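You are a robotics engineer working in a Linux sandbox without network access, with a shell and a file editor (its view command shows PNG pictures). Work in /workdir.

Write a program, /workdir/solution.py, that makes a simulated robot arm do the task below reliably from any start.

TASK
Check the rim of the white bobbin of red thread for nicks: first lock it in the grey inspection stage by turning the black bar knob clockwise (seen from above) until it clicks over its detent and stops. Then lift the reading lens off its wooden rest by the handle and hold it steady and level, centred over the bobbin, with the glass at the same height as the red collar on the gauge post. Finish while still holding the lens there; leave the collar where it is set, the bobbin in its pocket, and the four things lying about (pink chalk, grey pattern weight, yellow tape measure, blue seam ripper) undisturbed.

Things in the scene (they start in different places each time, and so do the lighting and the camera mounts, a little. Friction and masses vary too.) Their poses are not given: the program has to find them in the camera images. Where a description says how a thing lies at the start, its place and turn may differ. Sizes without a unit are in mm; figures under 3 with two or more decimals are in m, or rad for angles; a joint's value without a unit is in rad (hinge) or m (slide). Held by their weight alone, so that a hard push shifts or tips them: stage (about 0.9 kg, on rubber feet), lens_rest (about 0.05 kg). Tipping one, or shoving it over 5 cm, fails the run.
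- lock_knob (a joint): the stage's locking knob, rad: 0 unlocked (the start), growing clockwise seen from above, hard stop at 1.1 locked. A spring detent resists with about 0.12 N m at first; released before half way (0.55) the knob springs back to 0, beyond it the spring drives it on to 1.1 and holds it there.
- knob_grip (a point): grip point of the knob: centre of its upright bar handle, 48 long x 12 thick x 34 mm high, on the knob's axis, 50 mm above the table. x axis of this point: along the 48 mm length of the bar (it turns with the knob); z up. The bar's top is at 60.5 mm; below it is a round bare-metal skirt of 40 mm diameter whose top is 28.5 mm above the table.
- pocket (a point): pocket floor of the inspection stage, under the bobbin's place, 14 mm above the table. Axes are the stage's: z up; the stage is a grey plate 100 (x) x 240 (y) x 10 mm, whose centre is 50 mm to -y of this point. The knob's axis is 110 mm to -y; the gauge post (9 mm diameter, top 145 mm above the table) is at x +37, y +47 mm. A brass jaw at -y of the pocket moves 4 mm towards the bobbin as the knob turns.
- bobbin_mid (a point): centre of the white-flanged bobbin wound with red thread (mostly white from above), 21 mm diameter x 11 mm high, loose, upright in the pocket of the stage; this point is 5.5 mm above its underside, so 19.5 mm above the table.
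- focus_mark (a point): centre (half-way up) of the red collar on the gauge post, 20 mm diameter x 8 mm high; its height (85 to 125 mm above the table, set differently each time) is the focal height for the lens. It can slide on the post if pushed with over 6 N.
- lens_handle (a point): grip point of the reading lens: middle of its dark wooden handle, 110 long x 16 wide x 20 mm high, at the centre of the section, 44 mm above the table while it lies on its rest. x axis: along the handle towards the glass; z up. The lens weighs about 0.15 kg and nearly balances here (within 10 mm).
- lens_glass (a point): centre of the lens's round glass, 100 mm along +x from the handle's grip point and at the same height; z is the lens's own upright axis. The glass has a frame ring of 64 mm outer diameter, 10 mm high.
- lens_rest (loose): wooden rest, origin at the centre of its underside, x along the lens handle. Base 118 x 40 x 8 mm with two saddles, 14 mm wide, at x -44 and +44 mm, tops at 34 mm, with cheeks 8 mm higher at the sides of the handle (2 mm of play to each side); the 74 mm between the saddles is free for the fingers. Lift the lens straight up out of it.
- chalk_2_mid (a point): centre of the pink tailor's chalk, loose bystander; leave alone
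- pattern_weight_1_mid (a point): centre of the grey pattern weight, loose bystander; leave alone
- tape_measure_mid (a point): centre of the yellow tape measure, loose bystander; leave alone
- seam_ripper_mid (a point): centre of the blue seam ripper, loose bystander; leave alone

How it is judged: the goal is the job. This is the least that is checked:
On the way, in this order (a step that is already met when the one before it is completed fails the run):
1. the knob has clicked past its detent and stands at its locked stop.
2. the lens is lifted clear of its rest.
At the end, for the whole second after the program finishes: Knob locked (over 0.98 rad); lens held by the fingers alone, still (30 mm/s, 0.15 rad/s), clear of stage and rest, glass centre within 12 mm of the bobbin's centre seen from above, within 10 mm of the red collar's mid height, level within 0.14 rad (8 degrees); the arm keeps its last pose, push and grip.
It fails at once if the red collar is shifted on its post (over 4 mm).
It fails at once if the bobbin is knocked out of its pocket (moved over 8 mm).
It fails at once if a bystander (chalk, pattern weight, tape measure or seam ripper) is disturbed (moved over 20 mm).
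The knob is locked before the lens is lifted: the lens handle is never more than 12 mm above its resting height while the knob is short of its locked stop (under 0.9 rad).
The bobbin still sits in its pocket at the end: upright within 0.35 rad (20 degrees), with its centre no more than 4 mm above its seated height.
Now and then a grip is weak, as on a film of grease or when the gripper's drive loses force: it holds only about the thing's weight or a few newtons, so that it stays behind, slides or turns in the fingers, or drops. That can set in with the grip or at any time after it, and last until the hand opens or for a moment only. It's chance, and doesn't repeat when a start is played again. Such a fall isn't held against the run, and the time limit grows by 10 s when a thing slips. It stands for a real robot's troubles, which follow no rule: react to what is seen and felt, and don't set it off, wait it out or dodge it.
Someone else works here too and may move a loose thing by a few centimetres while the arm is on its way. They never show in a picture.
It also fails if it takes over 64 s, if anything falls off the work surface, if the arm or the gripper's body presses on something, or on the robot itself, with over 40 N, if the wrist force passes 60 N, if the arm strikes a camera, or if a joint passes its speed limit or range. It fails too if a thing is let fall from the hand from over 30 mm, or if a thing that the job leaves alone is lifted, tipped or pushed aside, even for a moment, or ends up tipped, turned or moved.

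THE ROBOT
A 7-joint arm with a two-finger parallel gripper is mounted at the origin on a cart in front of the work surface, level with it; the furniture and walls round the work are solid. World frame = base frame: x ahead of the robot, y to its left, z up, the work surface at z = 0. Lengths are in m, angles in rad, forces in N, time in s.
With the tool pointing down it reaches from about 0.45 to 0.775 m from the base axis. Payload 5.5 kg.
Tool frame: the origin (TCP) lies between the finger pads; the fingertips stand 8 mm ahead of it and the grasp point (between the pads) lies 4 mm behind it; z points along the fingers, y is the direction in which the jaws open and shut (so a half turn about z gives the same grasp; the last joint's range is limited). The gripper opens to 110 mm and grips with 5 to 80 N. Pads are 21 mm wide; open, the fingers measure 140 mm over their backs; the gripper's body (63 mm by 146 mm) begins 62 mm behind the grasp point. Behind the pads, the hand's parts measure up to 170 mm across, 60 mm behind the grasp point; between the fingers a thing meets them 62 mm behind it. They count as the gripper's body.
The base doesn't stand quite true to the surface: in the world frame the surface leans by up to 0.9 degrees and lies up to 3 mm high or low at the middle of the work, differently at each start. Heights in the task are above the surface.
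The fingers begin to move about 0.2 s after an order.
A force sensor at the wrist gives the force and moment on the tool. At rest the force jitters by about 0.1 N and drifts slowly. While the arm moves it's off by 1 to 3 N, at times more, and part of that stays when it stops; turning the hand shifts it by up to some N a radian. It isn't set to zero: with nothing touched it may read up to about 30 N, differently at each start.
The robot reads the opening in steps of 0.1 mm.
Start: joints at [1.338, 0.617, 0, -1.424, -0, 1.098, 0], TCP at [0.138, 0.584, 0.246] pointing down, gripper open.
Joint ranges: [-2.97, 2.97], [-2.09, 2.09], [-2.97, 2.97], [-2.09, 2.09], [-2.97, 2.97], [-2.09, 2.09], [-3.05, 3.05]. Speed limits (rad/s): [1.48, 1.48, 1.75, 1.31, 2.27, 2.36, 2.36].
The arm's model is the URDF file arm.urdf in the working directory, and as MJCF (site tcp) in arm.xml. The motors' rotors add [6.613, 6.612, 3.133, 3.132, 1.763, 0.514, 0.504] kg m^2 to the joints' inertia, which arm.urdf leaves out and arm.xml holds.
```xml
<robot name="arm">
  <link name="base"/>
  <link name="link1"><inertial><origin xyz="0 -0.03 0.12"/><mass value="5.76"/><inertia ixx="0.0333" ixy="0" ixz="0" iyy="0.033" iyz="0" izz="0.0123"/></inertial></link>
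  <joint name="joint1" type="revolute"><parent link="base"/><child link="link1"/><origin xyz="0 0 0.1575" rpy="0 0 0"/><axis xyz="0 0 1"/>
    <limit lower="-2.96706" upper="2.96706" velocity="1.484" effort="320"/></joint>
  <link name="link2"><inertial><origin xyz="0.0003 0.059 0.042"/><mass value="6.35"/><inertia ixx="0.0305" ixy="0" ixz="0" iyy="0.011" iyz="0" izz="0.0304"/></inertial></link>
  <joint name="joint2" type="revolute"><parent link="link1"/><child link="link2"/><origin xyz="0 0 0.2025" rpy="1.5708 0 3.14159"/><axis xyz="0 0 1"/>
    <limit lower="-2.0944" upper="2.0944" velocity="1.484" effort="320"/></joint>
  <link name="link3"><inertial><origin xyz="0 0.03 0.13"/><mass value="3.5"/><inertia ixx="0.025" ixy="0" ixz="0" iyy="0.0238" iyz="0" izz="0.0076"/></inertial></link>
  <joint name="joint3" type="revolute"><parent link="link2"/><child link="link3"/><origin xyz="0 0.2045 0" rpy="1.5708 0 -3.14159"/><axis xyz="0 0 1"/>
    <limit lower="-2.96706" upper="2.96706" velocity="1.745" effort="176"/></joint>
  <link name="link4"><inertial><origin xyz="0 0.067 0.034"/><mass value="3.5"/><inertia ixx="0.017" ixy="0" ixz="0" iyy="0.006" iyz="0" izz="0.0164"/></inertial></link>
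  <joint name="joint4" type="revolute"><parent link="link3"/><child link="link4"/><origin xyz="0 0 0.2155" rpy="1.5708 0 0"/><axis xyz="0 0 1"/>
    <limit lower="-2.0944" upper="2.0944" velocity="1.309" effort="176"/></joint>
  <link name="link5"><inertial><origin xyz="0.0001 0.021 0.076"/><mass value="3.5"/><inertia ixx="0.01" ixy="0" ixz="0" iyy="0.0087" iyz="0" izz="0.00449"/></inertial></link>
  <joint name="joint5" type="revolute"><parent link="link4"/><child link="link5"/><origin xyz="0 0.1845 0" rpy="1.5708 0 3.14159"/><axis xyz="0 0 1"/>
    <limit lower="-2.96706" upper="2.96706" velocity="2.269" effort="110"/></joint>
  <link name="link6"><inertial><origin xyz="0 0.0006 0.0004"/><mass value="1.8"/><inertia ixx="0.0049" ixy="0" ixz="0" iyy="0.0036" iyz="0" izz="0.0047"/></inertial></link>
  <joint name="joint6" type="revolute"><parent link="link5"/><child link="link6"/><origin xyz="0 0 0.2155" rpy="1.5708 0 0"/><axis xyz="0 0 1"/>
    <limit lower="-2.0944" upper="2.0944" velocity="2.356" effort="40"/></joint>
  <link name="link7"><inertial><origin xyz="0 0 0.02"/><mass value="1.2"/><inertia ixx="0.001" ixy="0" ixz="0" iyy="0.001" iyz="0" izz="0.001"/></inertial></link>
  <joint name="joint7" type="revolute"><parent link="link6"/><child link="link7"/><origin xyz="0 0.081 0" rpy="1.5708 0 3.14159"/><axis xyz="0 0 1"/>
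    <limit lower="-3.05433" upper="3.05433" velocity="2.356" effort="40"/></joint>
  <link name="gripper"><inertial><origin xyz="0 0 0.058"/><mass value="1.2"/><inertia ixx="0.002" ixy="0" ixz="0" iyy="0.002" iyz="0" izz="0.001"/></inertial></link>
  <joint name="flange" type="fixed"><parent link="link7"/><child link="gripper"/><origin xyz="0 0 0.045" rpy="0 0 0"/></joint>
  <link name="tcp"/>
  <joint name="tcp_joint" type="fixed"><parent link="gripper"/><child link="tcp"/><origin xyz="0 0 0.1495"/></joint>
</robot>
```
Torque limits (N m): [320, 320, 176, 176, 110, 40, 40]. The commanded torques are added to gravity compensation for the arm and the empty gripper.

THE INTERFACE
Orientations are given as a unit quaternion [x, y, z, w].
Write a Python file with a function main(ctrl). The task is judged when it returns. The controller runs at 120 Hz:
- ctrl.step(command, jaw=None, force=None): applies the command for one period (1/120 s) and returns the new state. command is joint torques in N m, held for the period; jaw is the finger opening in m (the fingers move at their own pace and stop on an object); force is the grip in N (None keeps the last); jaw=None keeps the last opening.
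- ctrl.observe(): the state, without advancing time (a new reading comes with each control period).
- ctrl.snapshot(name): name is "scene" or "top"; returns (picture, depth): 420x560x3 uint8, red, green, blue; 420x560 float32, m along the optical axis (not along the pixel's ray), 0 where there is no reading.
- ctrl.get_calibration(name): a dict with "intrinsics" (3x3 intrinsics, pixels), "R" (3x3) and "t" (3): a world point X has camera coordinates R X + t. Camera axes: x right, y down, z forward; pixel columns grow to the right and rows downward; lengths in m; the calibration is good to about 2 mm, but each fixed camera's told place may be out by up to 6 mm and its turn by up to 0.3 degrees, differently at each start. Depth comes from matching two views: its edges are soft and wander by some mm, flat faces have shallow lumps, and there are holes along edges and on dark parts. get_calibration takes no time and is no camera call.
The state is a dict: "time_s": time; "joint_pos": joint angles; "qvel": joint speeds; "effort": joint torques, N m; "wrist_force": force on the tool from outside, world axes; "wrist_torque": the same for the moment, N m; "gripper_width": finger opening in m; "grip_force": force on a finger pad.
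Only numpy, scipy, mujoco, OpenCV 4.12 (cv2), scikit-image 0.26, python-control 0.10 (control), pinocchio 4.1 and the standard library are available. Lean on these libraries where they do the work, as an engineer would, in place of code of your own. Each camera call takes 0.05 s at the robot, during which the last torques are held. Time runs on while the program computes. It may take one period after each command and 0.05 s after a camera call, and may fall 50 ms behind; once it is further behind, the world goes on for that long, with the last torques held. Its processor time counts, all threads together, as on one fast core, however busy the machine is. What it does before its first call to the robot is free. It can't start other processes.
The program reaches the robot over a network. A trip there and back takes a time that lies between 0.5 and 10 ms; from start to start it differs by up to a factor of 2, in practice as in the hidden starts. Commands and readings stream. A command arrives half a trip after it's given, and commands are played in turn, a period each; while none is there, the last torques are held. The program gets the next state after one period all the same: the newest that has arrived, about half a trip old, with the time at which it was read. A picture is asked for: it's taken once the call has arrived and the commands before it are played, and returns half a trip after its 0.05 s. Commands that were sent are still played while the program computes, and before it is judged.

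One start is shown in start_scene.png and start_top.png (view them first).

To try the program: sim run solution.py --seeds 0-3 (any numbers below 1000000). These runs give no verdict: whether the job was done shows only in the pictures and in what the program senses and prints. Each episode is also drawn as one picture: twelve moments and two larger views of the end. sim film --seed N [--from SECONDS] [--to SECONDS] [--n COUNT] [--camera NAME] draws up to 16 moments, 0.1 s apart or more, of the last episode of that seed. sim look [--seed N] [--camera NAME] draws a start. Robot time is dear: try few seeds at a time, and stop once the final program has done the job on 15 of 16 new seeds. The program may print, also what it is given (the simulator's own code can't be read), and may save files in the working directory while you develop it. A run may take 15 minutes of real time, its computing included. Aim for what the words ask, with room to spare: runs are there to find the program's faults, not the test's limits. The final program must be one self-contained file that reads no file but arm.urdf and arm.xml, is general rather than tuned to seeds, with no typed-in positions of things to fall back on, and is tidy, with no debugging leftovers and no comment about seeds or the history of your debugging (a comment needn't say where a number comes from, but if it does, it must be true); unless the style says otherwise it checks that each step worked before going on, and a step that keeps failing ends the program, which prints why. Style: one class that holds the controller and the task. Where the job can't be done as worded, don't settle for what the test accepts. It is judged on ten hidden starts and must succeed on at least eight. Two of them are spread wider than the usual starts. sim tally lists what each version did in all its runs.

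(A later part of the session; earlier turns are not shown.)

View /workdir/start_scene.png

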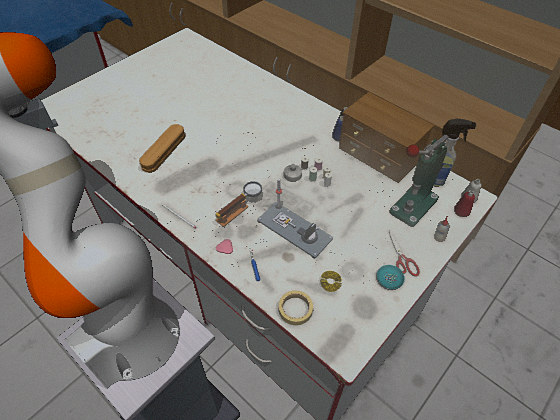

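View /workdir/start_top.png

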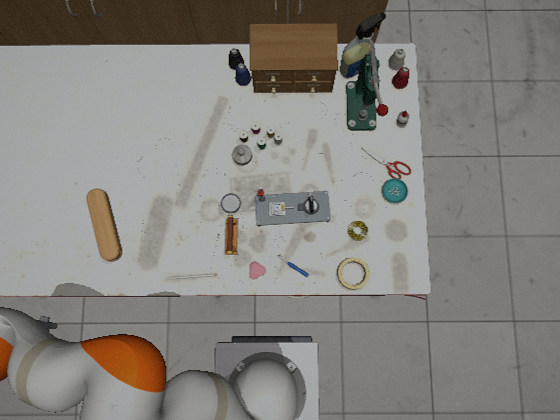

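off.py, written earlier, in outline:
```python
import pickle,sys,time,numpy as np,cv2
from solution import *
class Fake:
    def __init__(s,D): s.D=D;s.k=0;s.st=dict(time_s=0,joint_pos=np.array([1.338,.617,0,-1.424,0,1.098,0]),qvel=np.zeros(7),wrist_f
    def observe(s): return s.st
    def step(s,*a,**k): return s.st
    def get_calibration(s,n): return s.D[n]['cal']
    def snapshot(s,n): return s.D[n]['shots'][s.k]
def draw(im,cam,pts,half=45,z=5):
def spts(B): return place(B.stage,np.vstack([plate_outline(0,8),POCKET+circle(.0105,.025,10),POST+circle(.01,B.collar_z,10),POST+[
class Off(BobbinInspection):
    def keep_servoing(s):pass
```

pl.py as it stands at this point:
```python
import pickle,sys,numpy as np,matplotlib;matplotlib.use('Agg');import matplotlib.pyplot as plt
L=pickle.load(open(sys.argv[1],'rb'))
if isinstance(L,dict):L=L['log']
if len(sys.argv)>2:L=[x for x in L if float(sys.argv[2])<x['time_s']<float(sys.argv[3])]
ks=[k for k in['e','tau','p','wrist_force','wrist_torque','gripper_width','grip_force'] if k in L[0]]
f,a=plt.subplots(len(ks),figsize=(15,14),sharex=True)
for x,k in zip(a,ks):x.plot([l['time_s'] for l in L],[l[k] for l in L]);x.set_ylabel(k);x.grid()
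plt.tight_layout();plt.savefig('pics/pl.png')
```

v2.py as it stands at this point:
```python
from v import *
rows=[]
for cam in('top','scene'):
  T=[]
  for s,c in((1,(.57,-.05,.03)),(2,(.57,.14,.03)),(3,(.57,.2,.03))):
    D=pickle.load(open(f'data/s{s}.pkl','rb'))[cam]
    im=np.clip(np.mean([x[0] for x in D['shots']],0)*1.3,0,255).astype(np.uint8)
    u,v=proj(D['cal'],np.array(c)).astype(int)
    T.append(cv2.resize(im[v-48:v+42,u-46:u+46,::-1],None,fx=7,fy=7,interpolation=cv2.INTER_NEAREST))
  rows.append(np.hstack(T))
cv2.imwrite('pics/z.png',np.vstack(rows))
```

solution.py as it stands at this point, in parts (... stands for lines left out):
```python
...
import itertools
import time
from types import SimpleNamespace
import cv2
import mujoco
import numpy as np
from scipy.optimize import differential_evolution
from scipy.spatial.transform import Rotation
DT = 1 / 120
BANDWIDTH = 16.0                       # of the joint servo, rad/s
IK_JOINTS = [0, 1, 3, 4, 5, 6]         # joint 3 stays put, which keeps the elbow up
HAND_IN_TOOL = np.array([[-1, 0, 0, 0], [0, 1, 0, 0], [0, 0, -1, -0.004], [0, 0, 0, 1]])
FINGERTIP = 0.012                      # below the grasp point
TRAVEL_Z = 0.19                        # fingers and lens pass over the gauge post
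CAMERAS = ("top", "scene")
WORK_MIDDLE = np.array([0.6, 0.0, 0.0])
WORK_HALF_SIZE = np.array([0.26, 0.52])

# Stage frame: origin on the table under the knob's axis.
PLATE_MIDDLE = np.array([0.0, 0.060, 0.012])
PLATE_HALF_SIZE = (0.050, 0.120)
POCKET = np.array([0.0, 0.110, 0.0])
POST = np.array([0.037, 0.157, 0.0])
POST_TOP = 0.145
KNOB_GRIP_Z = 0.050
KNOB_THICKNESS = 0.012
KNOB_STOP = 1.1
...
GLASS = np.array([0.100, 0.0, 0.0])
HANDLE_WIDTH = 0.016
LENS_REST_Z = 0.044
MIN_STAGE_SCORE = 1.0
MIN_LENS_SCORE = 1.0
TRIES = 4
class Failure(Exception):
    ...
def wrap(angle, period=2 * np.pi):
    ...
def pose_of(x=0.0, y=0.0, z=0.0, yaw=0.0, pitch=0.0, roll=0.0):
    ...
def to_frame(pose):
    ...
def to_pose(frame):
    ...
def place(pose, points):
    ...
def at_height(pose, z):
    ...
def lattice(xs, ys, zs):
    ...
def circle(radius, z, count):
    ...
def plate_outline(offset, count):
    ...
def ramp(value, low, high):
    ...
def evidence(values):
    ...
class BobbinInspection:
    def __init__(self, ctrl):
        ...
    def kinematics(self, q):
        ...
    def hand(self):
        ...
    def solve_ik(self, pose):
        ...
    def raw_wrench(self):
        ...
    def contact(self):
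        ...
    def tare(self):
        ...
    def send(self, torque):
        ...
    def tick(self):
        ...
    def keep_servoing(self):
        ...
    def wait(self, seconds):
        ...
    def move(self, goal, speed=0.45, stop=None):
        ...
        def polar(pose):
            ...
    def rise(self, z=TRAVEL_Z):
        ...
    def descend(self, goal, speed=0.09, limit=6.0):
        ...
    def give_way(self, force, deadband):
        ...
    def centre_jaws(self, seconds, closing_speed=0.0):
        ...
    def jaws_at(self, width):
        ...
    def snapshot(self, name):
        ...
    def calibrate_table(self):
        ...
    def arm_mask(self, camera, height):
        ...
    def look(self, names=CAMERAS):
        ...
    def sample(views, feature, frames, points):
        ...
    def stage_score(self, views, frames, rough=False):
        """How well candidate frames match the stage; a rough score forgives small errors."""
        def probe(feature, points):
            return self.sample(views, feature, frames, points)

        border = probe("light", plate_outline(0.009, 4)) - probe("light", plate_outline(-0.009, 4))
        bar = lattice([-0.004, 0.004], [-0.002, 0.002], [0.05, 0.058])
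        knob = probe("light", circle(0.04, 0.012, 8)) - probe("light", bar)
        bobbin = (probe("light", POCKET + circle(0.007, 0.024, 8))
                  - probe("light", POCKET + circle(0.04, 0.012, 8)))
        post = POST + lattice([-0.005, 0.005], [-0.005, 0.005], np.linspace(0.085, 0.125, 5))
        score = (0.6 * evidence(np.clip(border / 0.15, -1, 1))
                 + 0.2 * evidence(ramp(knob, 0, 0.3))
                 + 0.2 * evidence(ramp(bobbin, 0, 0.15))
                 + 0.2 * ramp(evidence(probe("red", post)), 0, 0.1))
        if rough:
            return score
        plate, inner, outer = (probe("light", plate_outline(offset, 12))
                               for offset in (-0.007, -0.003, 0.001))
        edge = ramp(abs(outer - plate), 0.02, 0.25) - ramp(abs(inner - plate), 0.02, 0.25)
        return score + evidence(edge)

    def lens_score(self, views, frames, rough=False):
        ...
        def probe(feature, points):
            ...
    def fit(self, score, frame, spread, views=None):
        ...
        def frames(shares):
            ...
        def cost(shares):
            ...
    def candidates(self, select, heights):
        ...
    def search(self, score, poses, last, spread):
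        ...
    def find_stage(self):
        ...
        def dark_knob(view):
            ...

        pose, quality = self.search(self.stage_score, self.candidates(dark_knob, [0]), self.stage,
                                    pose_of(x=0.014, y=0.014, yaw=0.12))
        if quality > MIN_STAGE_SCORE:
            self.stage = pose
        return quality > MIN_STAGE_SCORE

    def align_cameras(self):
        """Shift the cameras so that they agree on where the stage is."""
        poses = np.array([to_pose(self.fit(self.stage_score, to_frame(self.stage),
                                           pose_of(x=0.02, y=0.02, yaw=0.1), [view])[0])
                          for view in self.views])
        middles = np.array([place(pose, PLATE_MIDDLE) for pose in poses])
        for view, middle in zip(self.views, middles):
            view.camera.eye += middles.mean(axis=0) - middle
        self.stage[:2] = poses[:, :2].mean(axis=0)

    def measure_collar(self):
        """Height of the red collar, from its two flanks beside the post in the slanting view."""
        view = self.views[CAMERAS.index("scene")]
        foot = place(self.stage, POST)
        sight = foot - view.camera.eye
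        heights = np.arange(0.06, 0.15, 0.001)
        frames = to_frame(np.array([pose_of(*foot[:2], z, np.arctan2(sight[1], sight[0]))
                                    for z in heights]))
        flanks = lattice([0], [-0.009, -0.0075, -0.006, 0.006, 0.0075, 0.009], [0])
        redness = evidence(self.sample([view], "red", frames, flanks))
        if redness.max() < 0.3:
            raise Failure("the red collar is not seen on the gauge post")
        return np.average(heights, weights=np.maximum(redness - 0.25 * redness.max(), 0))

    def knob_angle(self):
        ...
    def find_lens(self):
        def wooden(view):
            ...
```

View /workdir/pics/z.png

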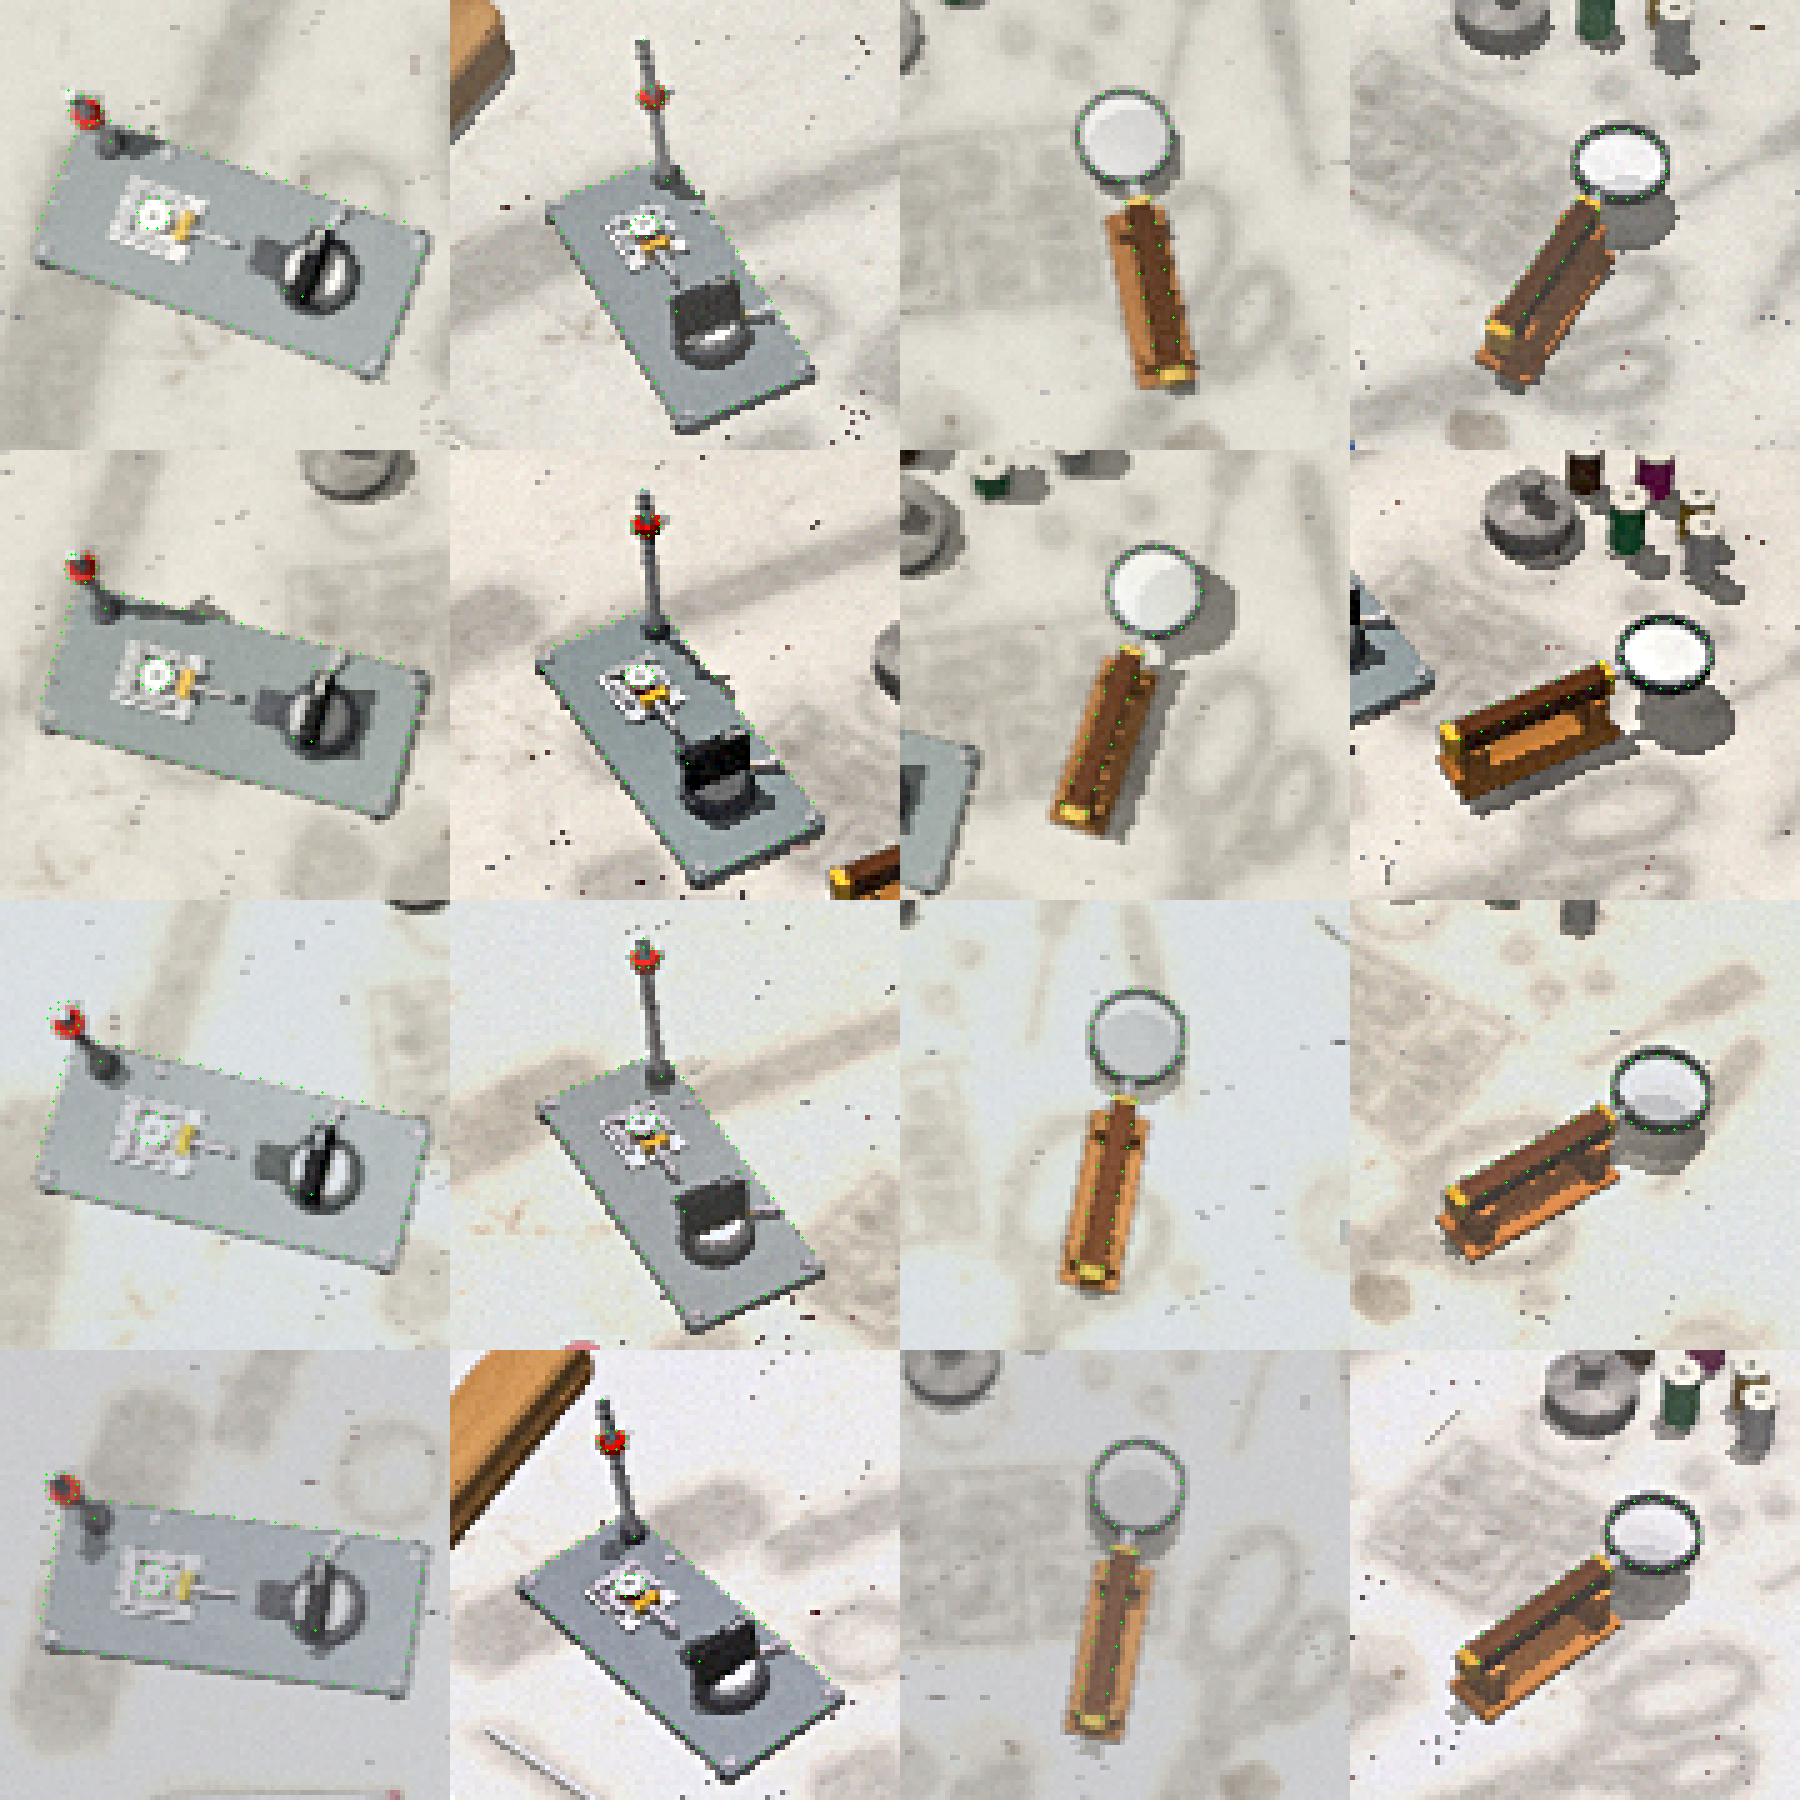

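```bash
cd /workdir; python3 - <<'E'
s=open('solution.py').read()
s=s.replace("0.060, 0.012])","0.060, 0.010])").replace("circle(0.04, 0.012, 8)","circle(0.04, 0.01, 8)")
a=s.index("    def align_cameras");b=s.index("    def measure_collar")
s=s[:a]+'''    def align_cameras(self):
        """Shift, turn and scale each camera a little so that they agree on stage and lens."""
        def landmark(view, score, pose, point):
            frame, _ = self.fit(score, to_frame(pose), pose_of(x=0.016, y=0.016, yaw=0.1), [view])
            return complex(*place(to_pose(frame), point)[:2])

        seen = np.array([[landmark(view, self.stage_score, self.stage, PLATE_MIDDLE),
                          landmark(view, self.lens_score, self.lens, GLASS / 2)]
                         for view in self.views])
        mean_stage, mean_lens = seen.mean(axis=0)
        for view, (stage, lens) in zip(self.views, seen):
            span, camera = lens - stage, view.camera
            gain = 1 + (mean_lens - mean_stage - span) * span.conjugate() / (abs(span) ** 2 + 0.02)
            similarity = abs(gain) * Rotation.from_euler("z", np.angle(gain)).as_matrix()
            camera.eye = (similarity @ (camera.eye - [stage.real, stage.imag, 0])
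                          + [mean_stage.real, mean_stage.imag, 0])
            camera.projection = camera.projection @ np.linalg.inv(similarity)
            camera.rays = cv2.transform(camera.rays, similarity)

'''+s[b:]
s+='''
    def measure_grasp(self):
        """Pose of the lens in the hand from the last look, or None if it is not seen there."""
        hand = to_frame(self.hand())
        frame, quality = self.fit(self.lens_score, hand @ self.grasp, pose_of(x=0.012, z=0.012, pitch=0.15))
        return np.linalg.inv(hand) @ frame if quality > MIN_LENS_SCORE else None

    # --------------------------------------------------------------------- task

    def report(self, text):
        print(f"{self.state['time_s']:5.1f} s  {text}")

    def survey(self):
        self.calibrate_table()
        for _ in range(TRIES):
            self.look()
            if self.find_stage() and self.find_lens():
                self.align_cameras()
                if self.find_stage() and self.find_lens():
                    self.collar_z = self.measure_collar()
                    self.report(f"found stage and lens; collar at {self.collar_z * 1000:.0f} mm")
                    return
        raise Failure("the stage or the lens is not seen")

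    def facing(self, pose):
        return pose

    def turn_knob(self, start_yaw):
        """Turn clockwise until the stop is felt. Returns the hand's poses on the way."""
        poses, rate = [], 0.0
        while True:
            turned = wrap(start_yaw - self.target[3])
            moment = self.contact()[5]
            if turned > KNOB_STOP + 0.12 or moment > (0.15 if turned > 0.95 else 0.45):
                return np.array(poses), turned, moment
            rate = min(rate + 2.5 * DT, np.clip(3 * (KNOB_STOP - turned), 0.12, 0.7))
            self.target[3] -= rate * DT
            self.give_way(self.contact()[:2], 1.0 + 1.5 * abs(turned))
            self.tick()
            poses.append(self.hand())

    def lock_knob(self):
        self.jaw, self.grip = 0.056, 20
        self.move(at_height(self.stage, TRAVEL_Z), 0.7)
        self.move(at_height(self.stage, 0.11))
        self.look()
        self.find_stage()
        self.move(at_height(self.stage, 0.085))
        self.descend(at_height(self.stage, KNOB_GRIP_Z))
        self.tare()
        self.jaw = 0.04
        self.centre_jaws(1.7, 0.03)
        first = self.hand()
        poses, turned, moment = self.turn_knob(self.stage[3])
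        self.move(self.target + pose_of(yaw=0.02))
        self.jaw = 0.03
        self.wait(0.4)
        self.tare()
        self.jaw = 0.016
        self.centre_jaws(0.9, 0.03)
        poses = np.array([first, self.hand()])
        normals = to_frame(poses)[:, :2, 1]
        knob = np.linalg.solve(normals, np.sum(normals * poses[:, :2], axis=1))
        print(turned, moment, knob - self.stage[:2], poses)
        for camera in self.cameras.values():
            camera.eye[:2] += knob - self.stage[:2]
        self.lens[:2] += knob - self.stage[:2]
        self.stage[:2] = knob
        self.jaw = 0.05
        self.wait(0.4)
        self.rise()
        self.look()
        self.find_stage()
        print('angle', self.knob_angle())

    def run(self):
        self.survey()
        self.lock_knob()
        self.move(at_height(self.lens, TRAVEL_Z), 0.7)
        self.move(at_height(self.lens, 0.11))
        self.look()
        self.find_lens()
        self.move(at_height(self.lens, 0.08))
        self.descend(self.lens)
        self.look()
        self.find_lens()
        self.jaw, self.grip = 0.035, 50
        self.centre_jaws(1.2, 0.04)
        self.grasp = np.eye(4)
        self.move(at_height(self.target, 0.07), 0.1)
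        self.look()
        print(to_pose(self.measure_grasp()))
        self.rise()
        pocket = place(self.stage, POCKET)
        goal = pose_of(*pocket[:2], self.collar_z, -0.8)
        goal[:3] = place(goal, -GLASS)
        self.move(at_height(goal, TRAVEL_Z))
        self.look()
        self.find_stage()
        print(to_pose(self.measure_grasp()))
        self.descend(goal, 0.15)
        self.look()
        self.find_stage()
        print(to_pose(self.measure_grasp()))
        self.wait(0.5)


def main(ctrl):
    BobbinInspection(ctrl).run()
'''
open('solution.py','w').write(s)
E
cat > tail.py <<'E'

import pickle,hashlib
np.set_printoptions(precision=4,suppress=True,linewidth=170)
class Dev(BobbinInspection):
    def __init__(s,c): s.log=[];s.looks=[];s.raw={};s.inj=None;super().__init__(c)
    def send(s,t):
        j,g=s.jaw,s.grip
        if INJECT: INJECT(s)
        super().send(t);s.jaw,s.grip=j,g;s.log.append(dict(s.state,e=s.q_ref-s.state['joint_pos'],p=s.target[:4].copy()))
    def snapshot(s,n):
        r=super().snapshot(n);s.raw[n]=r;return r
    def look(s,*a):
        super().look(*a);s.looks.append(dict(t=s.state['time_s'],raw=dict(s.raw),state=s.state,fits=[],table=s.table,stage=None if s.stage is None else s.stage.copy(),lens=s.lens,grasp=s.grasp,cams={n:(c.eye.copy(),c.projection.copy()) for n,c in s.cameras.items()}))
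    def fit(s,score,*a,**k):
        r=super().fit(score,*a,**k);s.looks[-1]['fits'].append((score.__name__,to_pose(r[0]),r[1]));return r
def main(ctrl):
    B=Dev(ctrl)
    try: B.run()
    finally:
        h=hashlib.md5(np.asarray(ctrl.get_calibration('top')['t']).tobytes()).hexdigest()[:6];print('log',h)
        B.send(B.load_torque)
        pickle.dump(dict(log=B.log,looks=B.looks,collar=B.collar_z,cams={n:vars(c) for n,c in B.cameras.items()}),open(f'data/r_{h}.pkl','wb'))
INJECT=None
E
cat > show.py <<'E'
from off import *
D=pickle.load(open(f'data/r_{sys.argv[1]}.pkl','rb'));T=[]
t0=float(sys.argv[2]) if len(sys.argv)>2 else 1
for L in D['looks']:
    best={}
    for n,p,q in L['fits']:
        if L['t']>t0 or t0==1:print(round(L['t'],1),n,p,round(q,2))
        if n not in best or q>best[n][1]:best[n]=(p,q)
    if L['t']<t0:continue
    for n,(p,q) in best.items():
        c=SimpleNamespace(eye=L['cams']['scene'][0],projection=L['cams']['scene'][1])
        o=draw(L['raw']['scene'][0],c,spts(SimpleNamespace(stage=p,collar_z=D['collar'])) if 'stage' in n else place(p,LP))
        cv2.putText(o,f"{L['t']:.1f} {q:.2f}",(5,20),0,.7,(255,0,0),2);T.append(o)
T=T[:16];T+=[T[0]*0]*(-len(T)%4)
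cv2.imwrite('pics/z.png',np.vstack([np.hstack(T[i:i+4]) for i in range(0,len(T),4)]))
E
cat solution.py tail.py > dev.py; sim run dev.py --seeds 2-3; python3 show.py 148207; python3 pl.py data/r_148207.pkl
```

View /workdir/pics/z.png

View /workdir/pics/pl.png

```text
seed 2: ran (23.0 s, 0.07 s of it while the program computed)
  peaks (forces smoothed over 0.04 s; joint_speed as a share of its limit): {'wrist_N': 5.61, 'joint_speed': 0.78}
  printed:
      0.7 s  found stage and lens; collar at 111 mm
    1.1094687462008768 0.17187656634722598 [-0.0022 -0.0038] [[ 0.5758  0.1004  0.0499 -0.2895  0.0001  0.0011]
     [ 0.5753  0.0998  0.05   -1.38   -0.0001 -0.0002]]
    angle 1.3400000000000016
    [ 0.0021  0.     -0.007   0.     -0.0479 -0.    ]
    [ 0.0006  0.     -0.001  -0.      0.0205  0.    ]
    [ 0.0013  0.     -0.001  -0.      0.0257  0.    ]
    log 019646
seed 3: ran (23.55 s, 0.13 s of it while the program computed)
  peaks (forces smoothed over 0.04 s; joint_speed as a share of its limit): {'wrist_N': 5.65, 'joint_speed': 0.78}
  printed:
      0.7 s  found stage and lens; collar at 114 mm
    1.1124687462008769 0.15060056904268093 [-0.      0.0036] [[ 0.6267 -0.2381  0.05    0.0619  0.     -0.001 ]
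     [ 0.6267 -0.2375  0.0501 -1.0307  0.0003  0.    ]]
    angle 1.3800000000000017
    [-0.      0.     -0.0005 -0.     -0.0036  0.    ]
    [ 0.0022  0.     -0.0012  0.      0.0016  0.    ]
    [ 0.0025  0.     -0.0027  0.     -0.0121  0.    ]
    log 148207
seed 2 drawn, picture: /workdir/pics/film_11_2.png
seed 3 drawn, picture: /workdir/pics/film_11_3.png
2 run
0.3 stage_score [ 0.627  -0.2418  0.      0.0584  0.      0.    ] 1.7
0.3 lens_score [ 0.5467  0.2086  0.044  -0.2759  0.      0.    ] 1.82
0.3 stage_score [ 0.6277 -0.2426  0.      0.0607  0.      0.    ] 1.79
0.3 lens_score [ 0.5478  0.2079  0.044  -0.2816  0.      0.    ] 1.74
0.3 stage_score [ 0.6259 -0.2348  0.      0.0578  0.      0.    ] 1.96
0.3 lens_score [ 0.546   0.2085  0.044  -0.2643  0.      0.    ] 2.01
0.3 stage_score [ 0.6268 -0.2384  0.      0.0591  0.      0.    ] 1.85
0.3 stage_score [ 0.6268 -0.2386  0.      0.0587  0.      0.    ] 1.85
0.3 lens_score [ 0.5469  0.2082  0.044  -0.2734  0.      0.    ] 1.86
0.3 lens_score [ 0.547   0.208   0.044  -0.2704  0.      0.    ] 1.86
4.2 stage_score [ 0.6271 -0.2417  0.      0.062   0.      0.    ] 1.55
4.2 stage_score [ 0.6271 -0.2417  0.      0.0621  0.      0.    ] 1.55
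12.6 stage_score [ 0.6264 -0.2402  0.      0.0558  0.      0.    ] 1.67
12.6 stage_score [ 0.6264 -0.2402  0.      0.0557  0.      0.    ] 1.67
14.8 lens_score [ 0.5476  0.2137  0.044  -0.2792  0.      0.    ] 1.96
14.8 lens_score [ 0.5477  0.2135  0.044  -0.2787  0.      0.    ] 1.96
16.2 lens_score [ 0.5465  0.2127  0.044  -0.2678  0.      0.    ] 1.79
16.2 lens_score [ 0.543   0.2137  0.044  -0.2577  0.      0.    ] 1.57
18.1 lens_score [ 0.5471  0.2134  0.0686 -0.2791 -0.0025 -0.0008] 1.68
20.2 stage_score [ 0.6268 -0.2373  0.      0.0584  0.      0.    ] 1.72
20.2 stage_score [ 0.6268 -0.2374  0.      0.0587  0.      0.    ] 1.72
20.2 lens_score [ 0.5522 -0.0596  0.1888 -0.7996  0.002   0.0009] 1.68
21.5 stage_score [ 0.6266 -0.2378  0.      0.0669  0.      0.    ] 1.71
21.5 stage_score [ 0.6266 -0.2373  0.      0.071   0.      0.    ] 1.71
21.5 lens_score [ 0.5525 -0.0605  0.1117 -0.8    -0.0128  0.0005] 1.71
```

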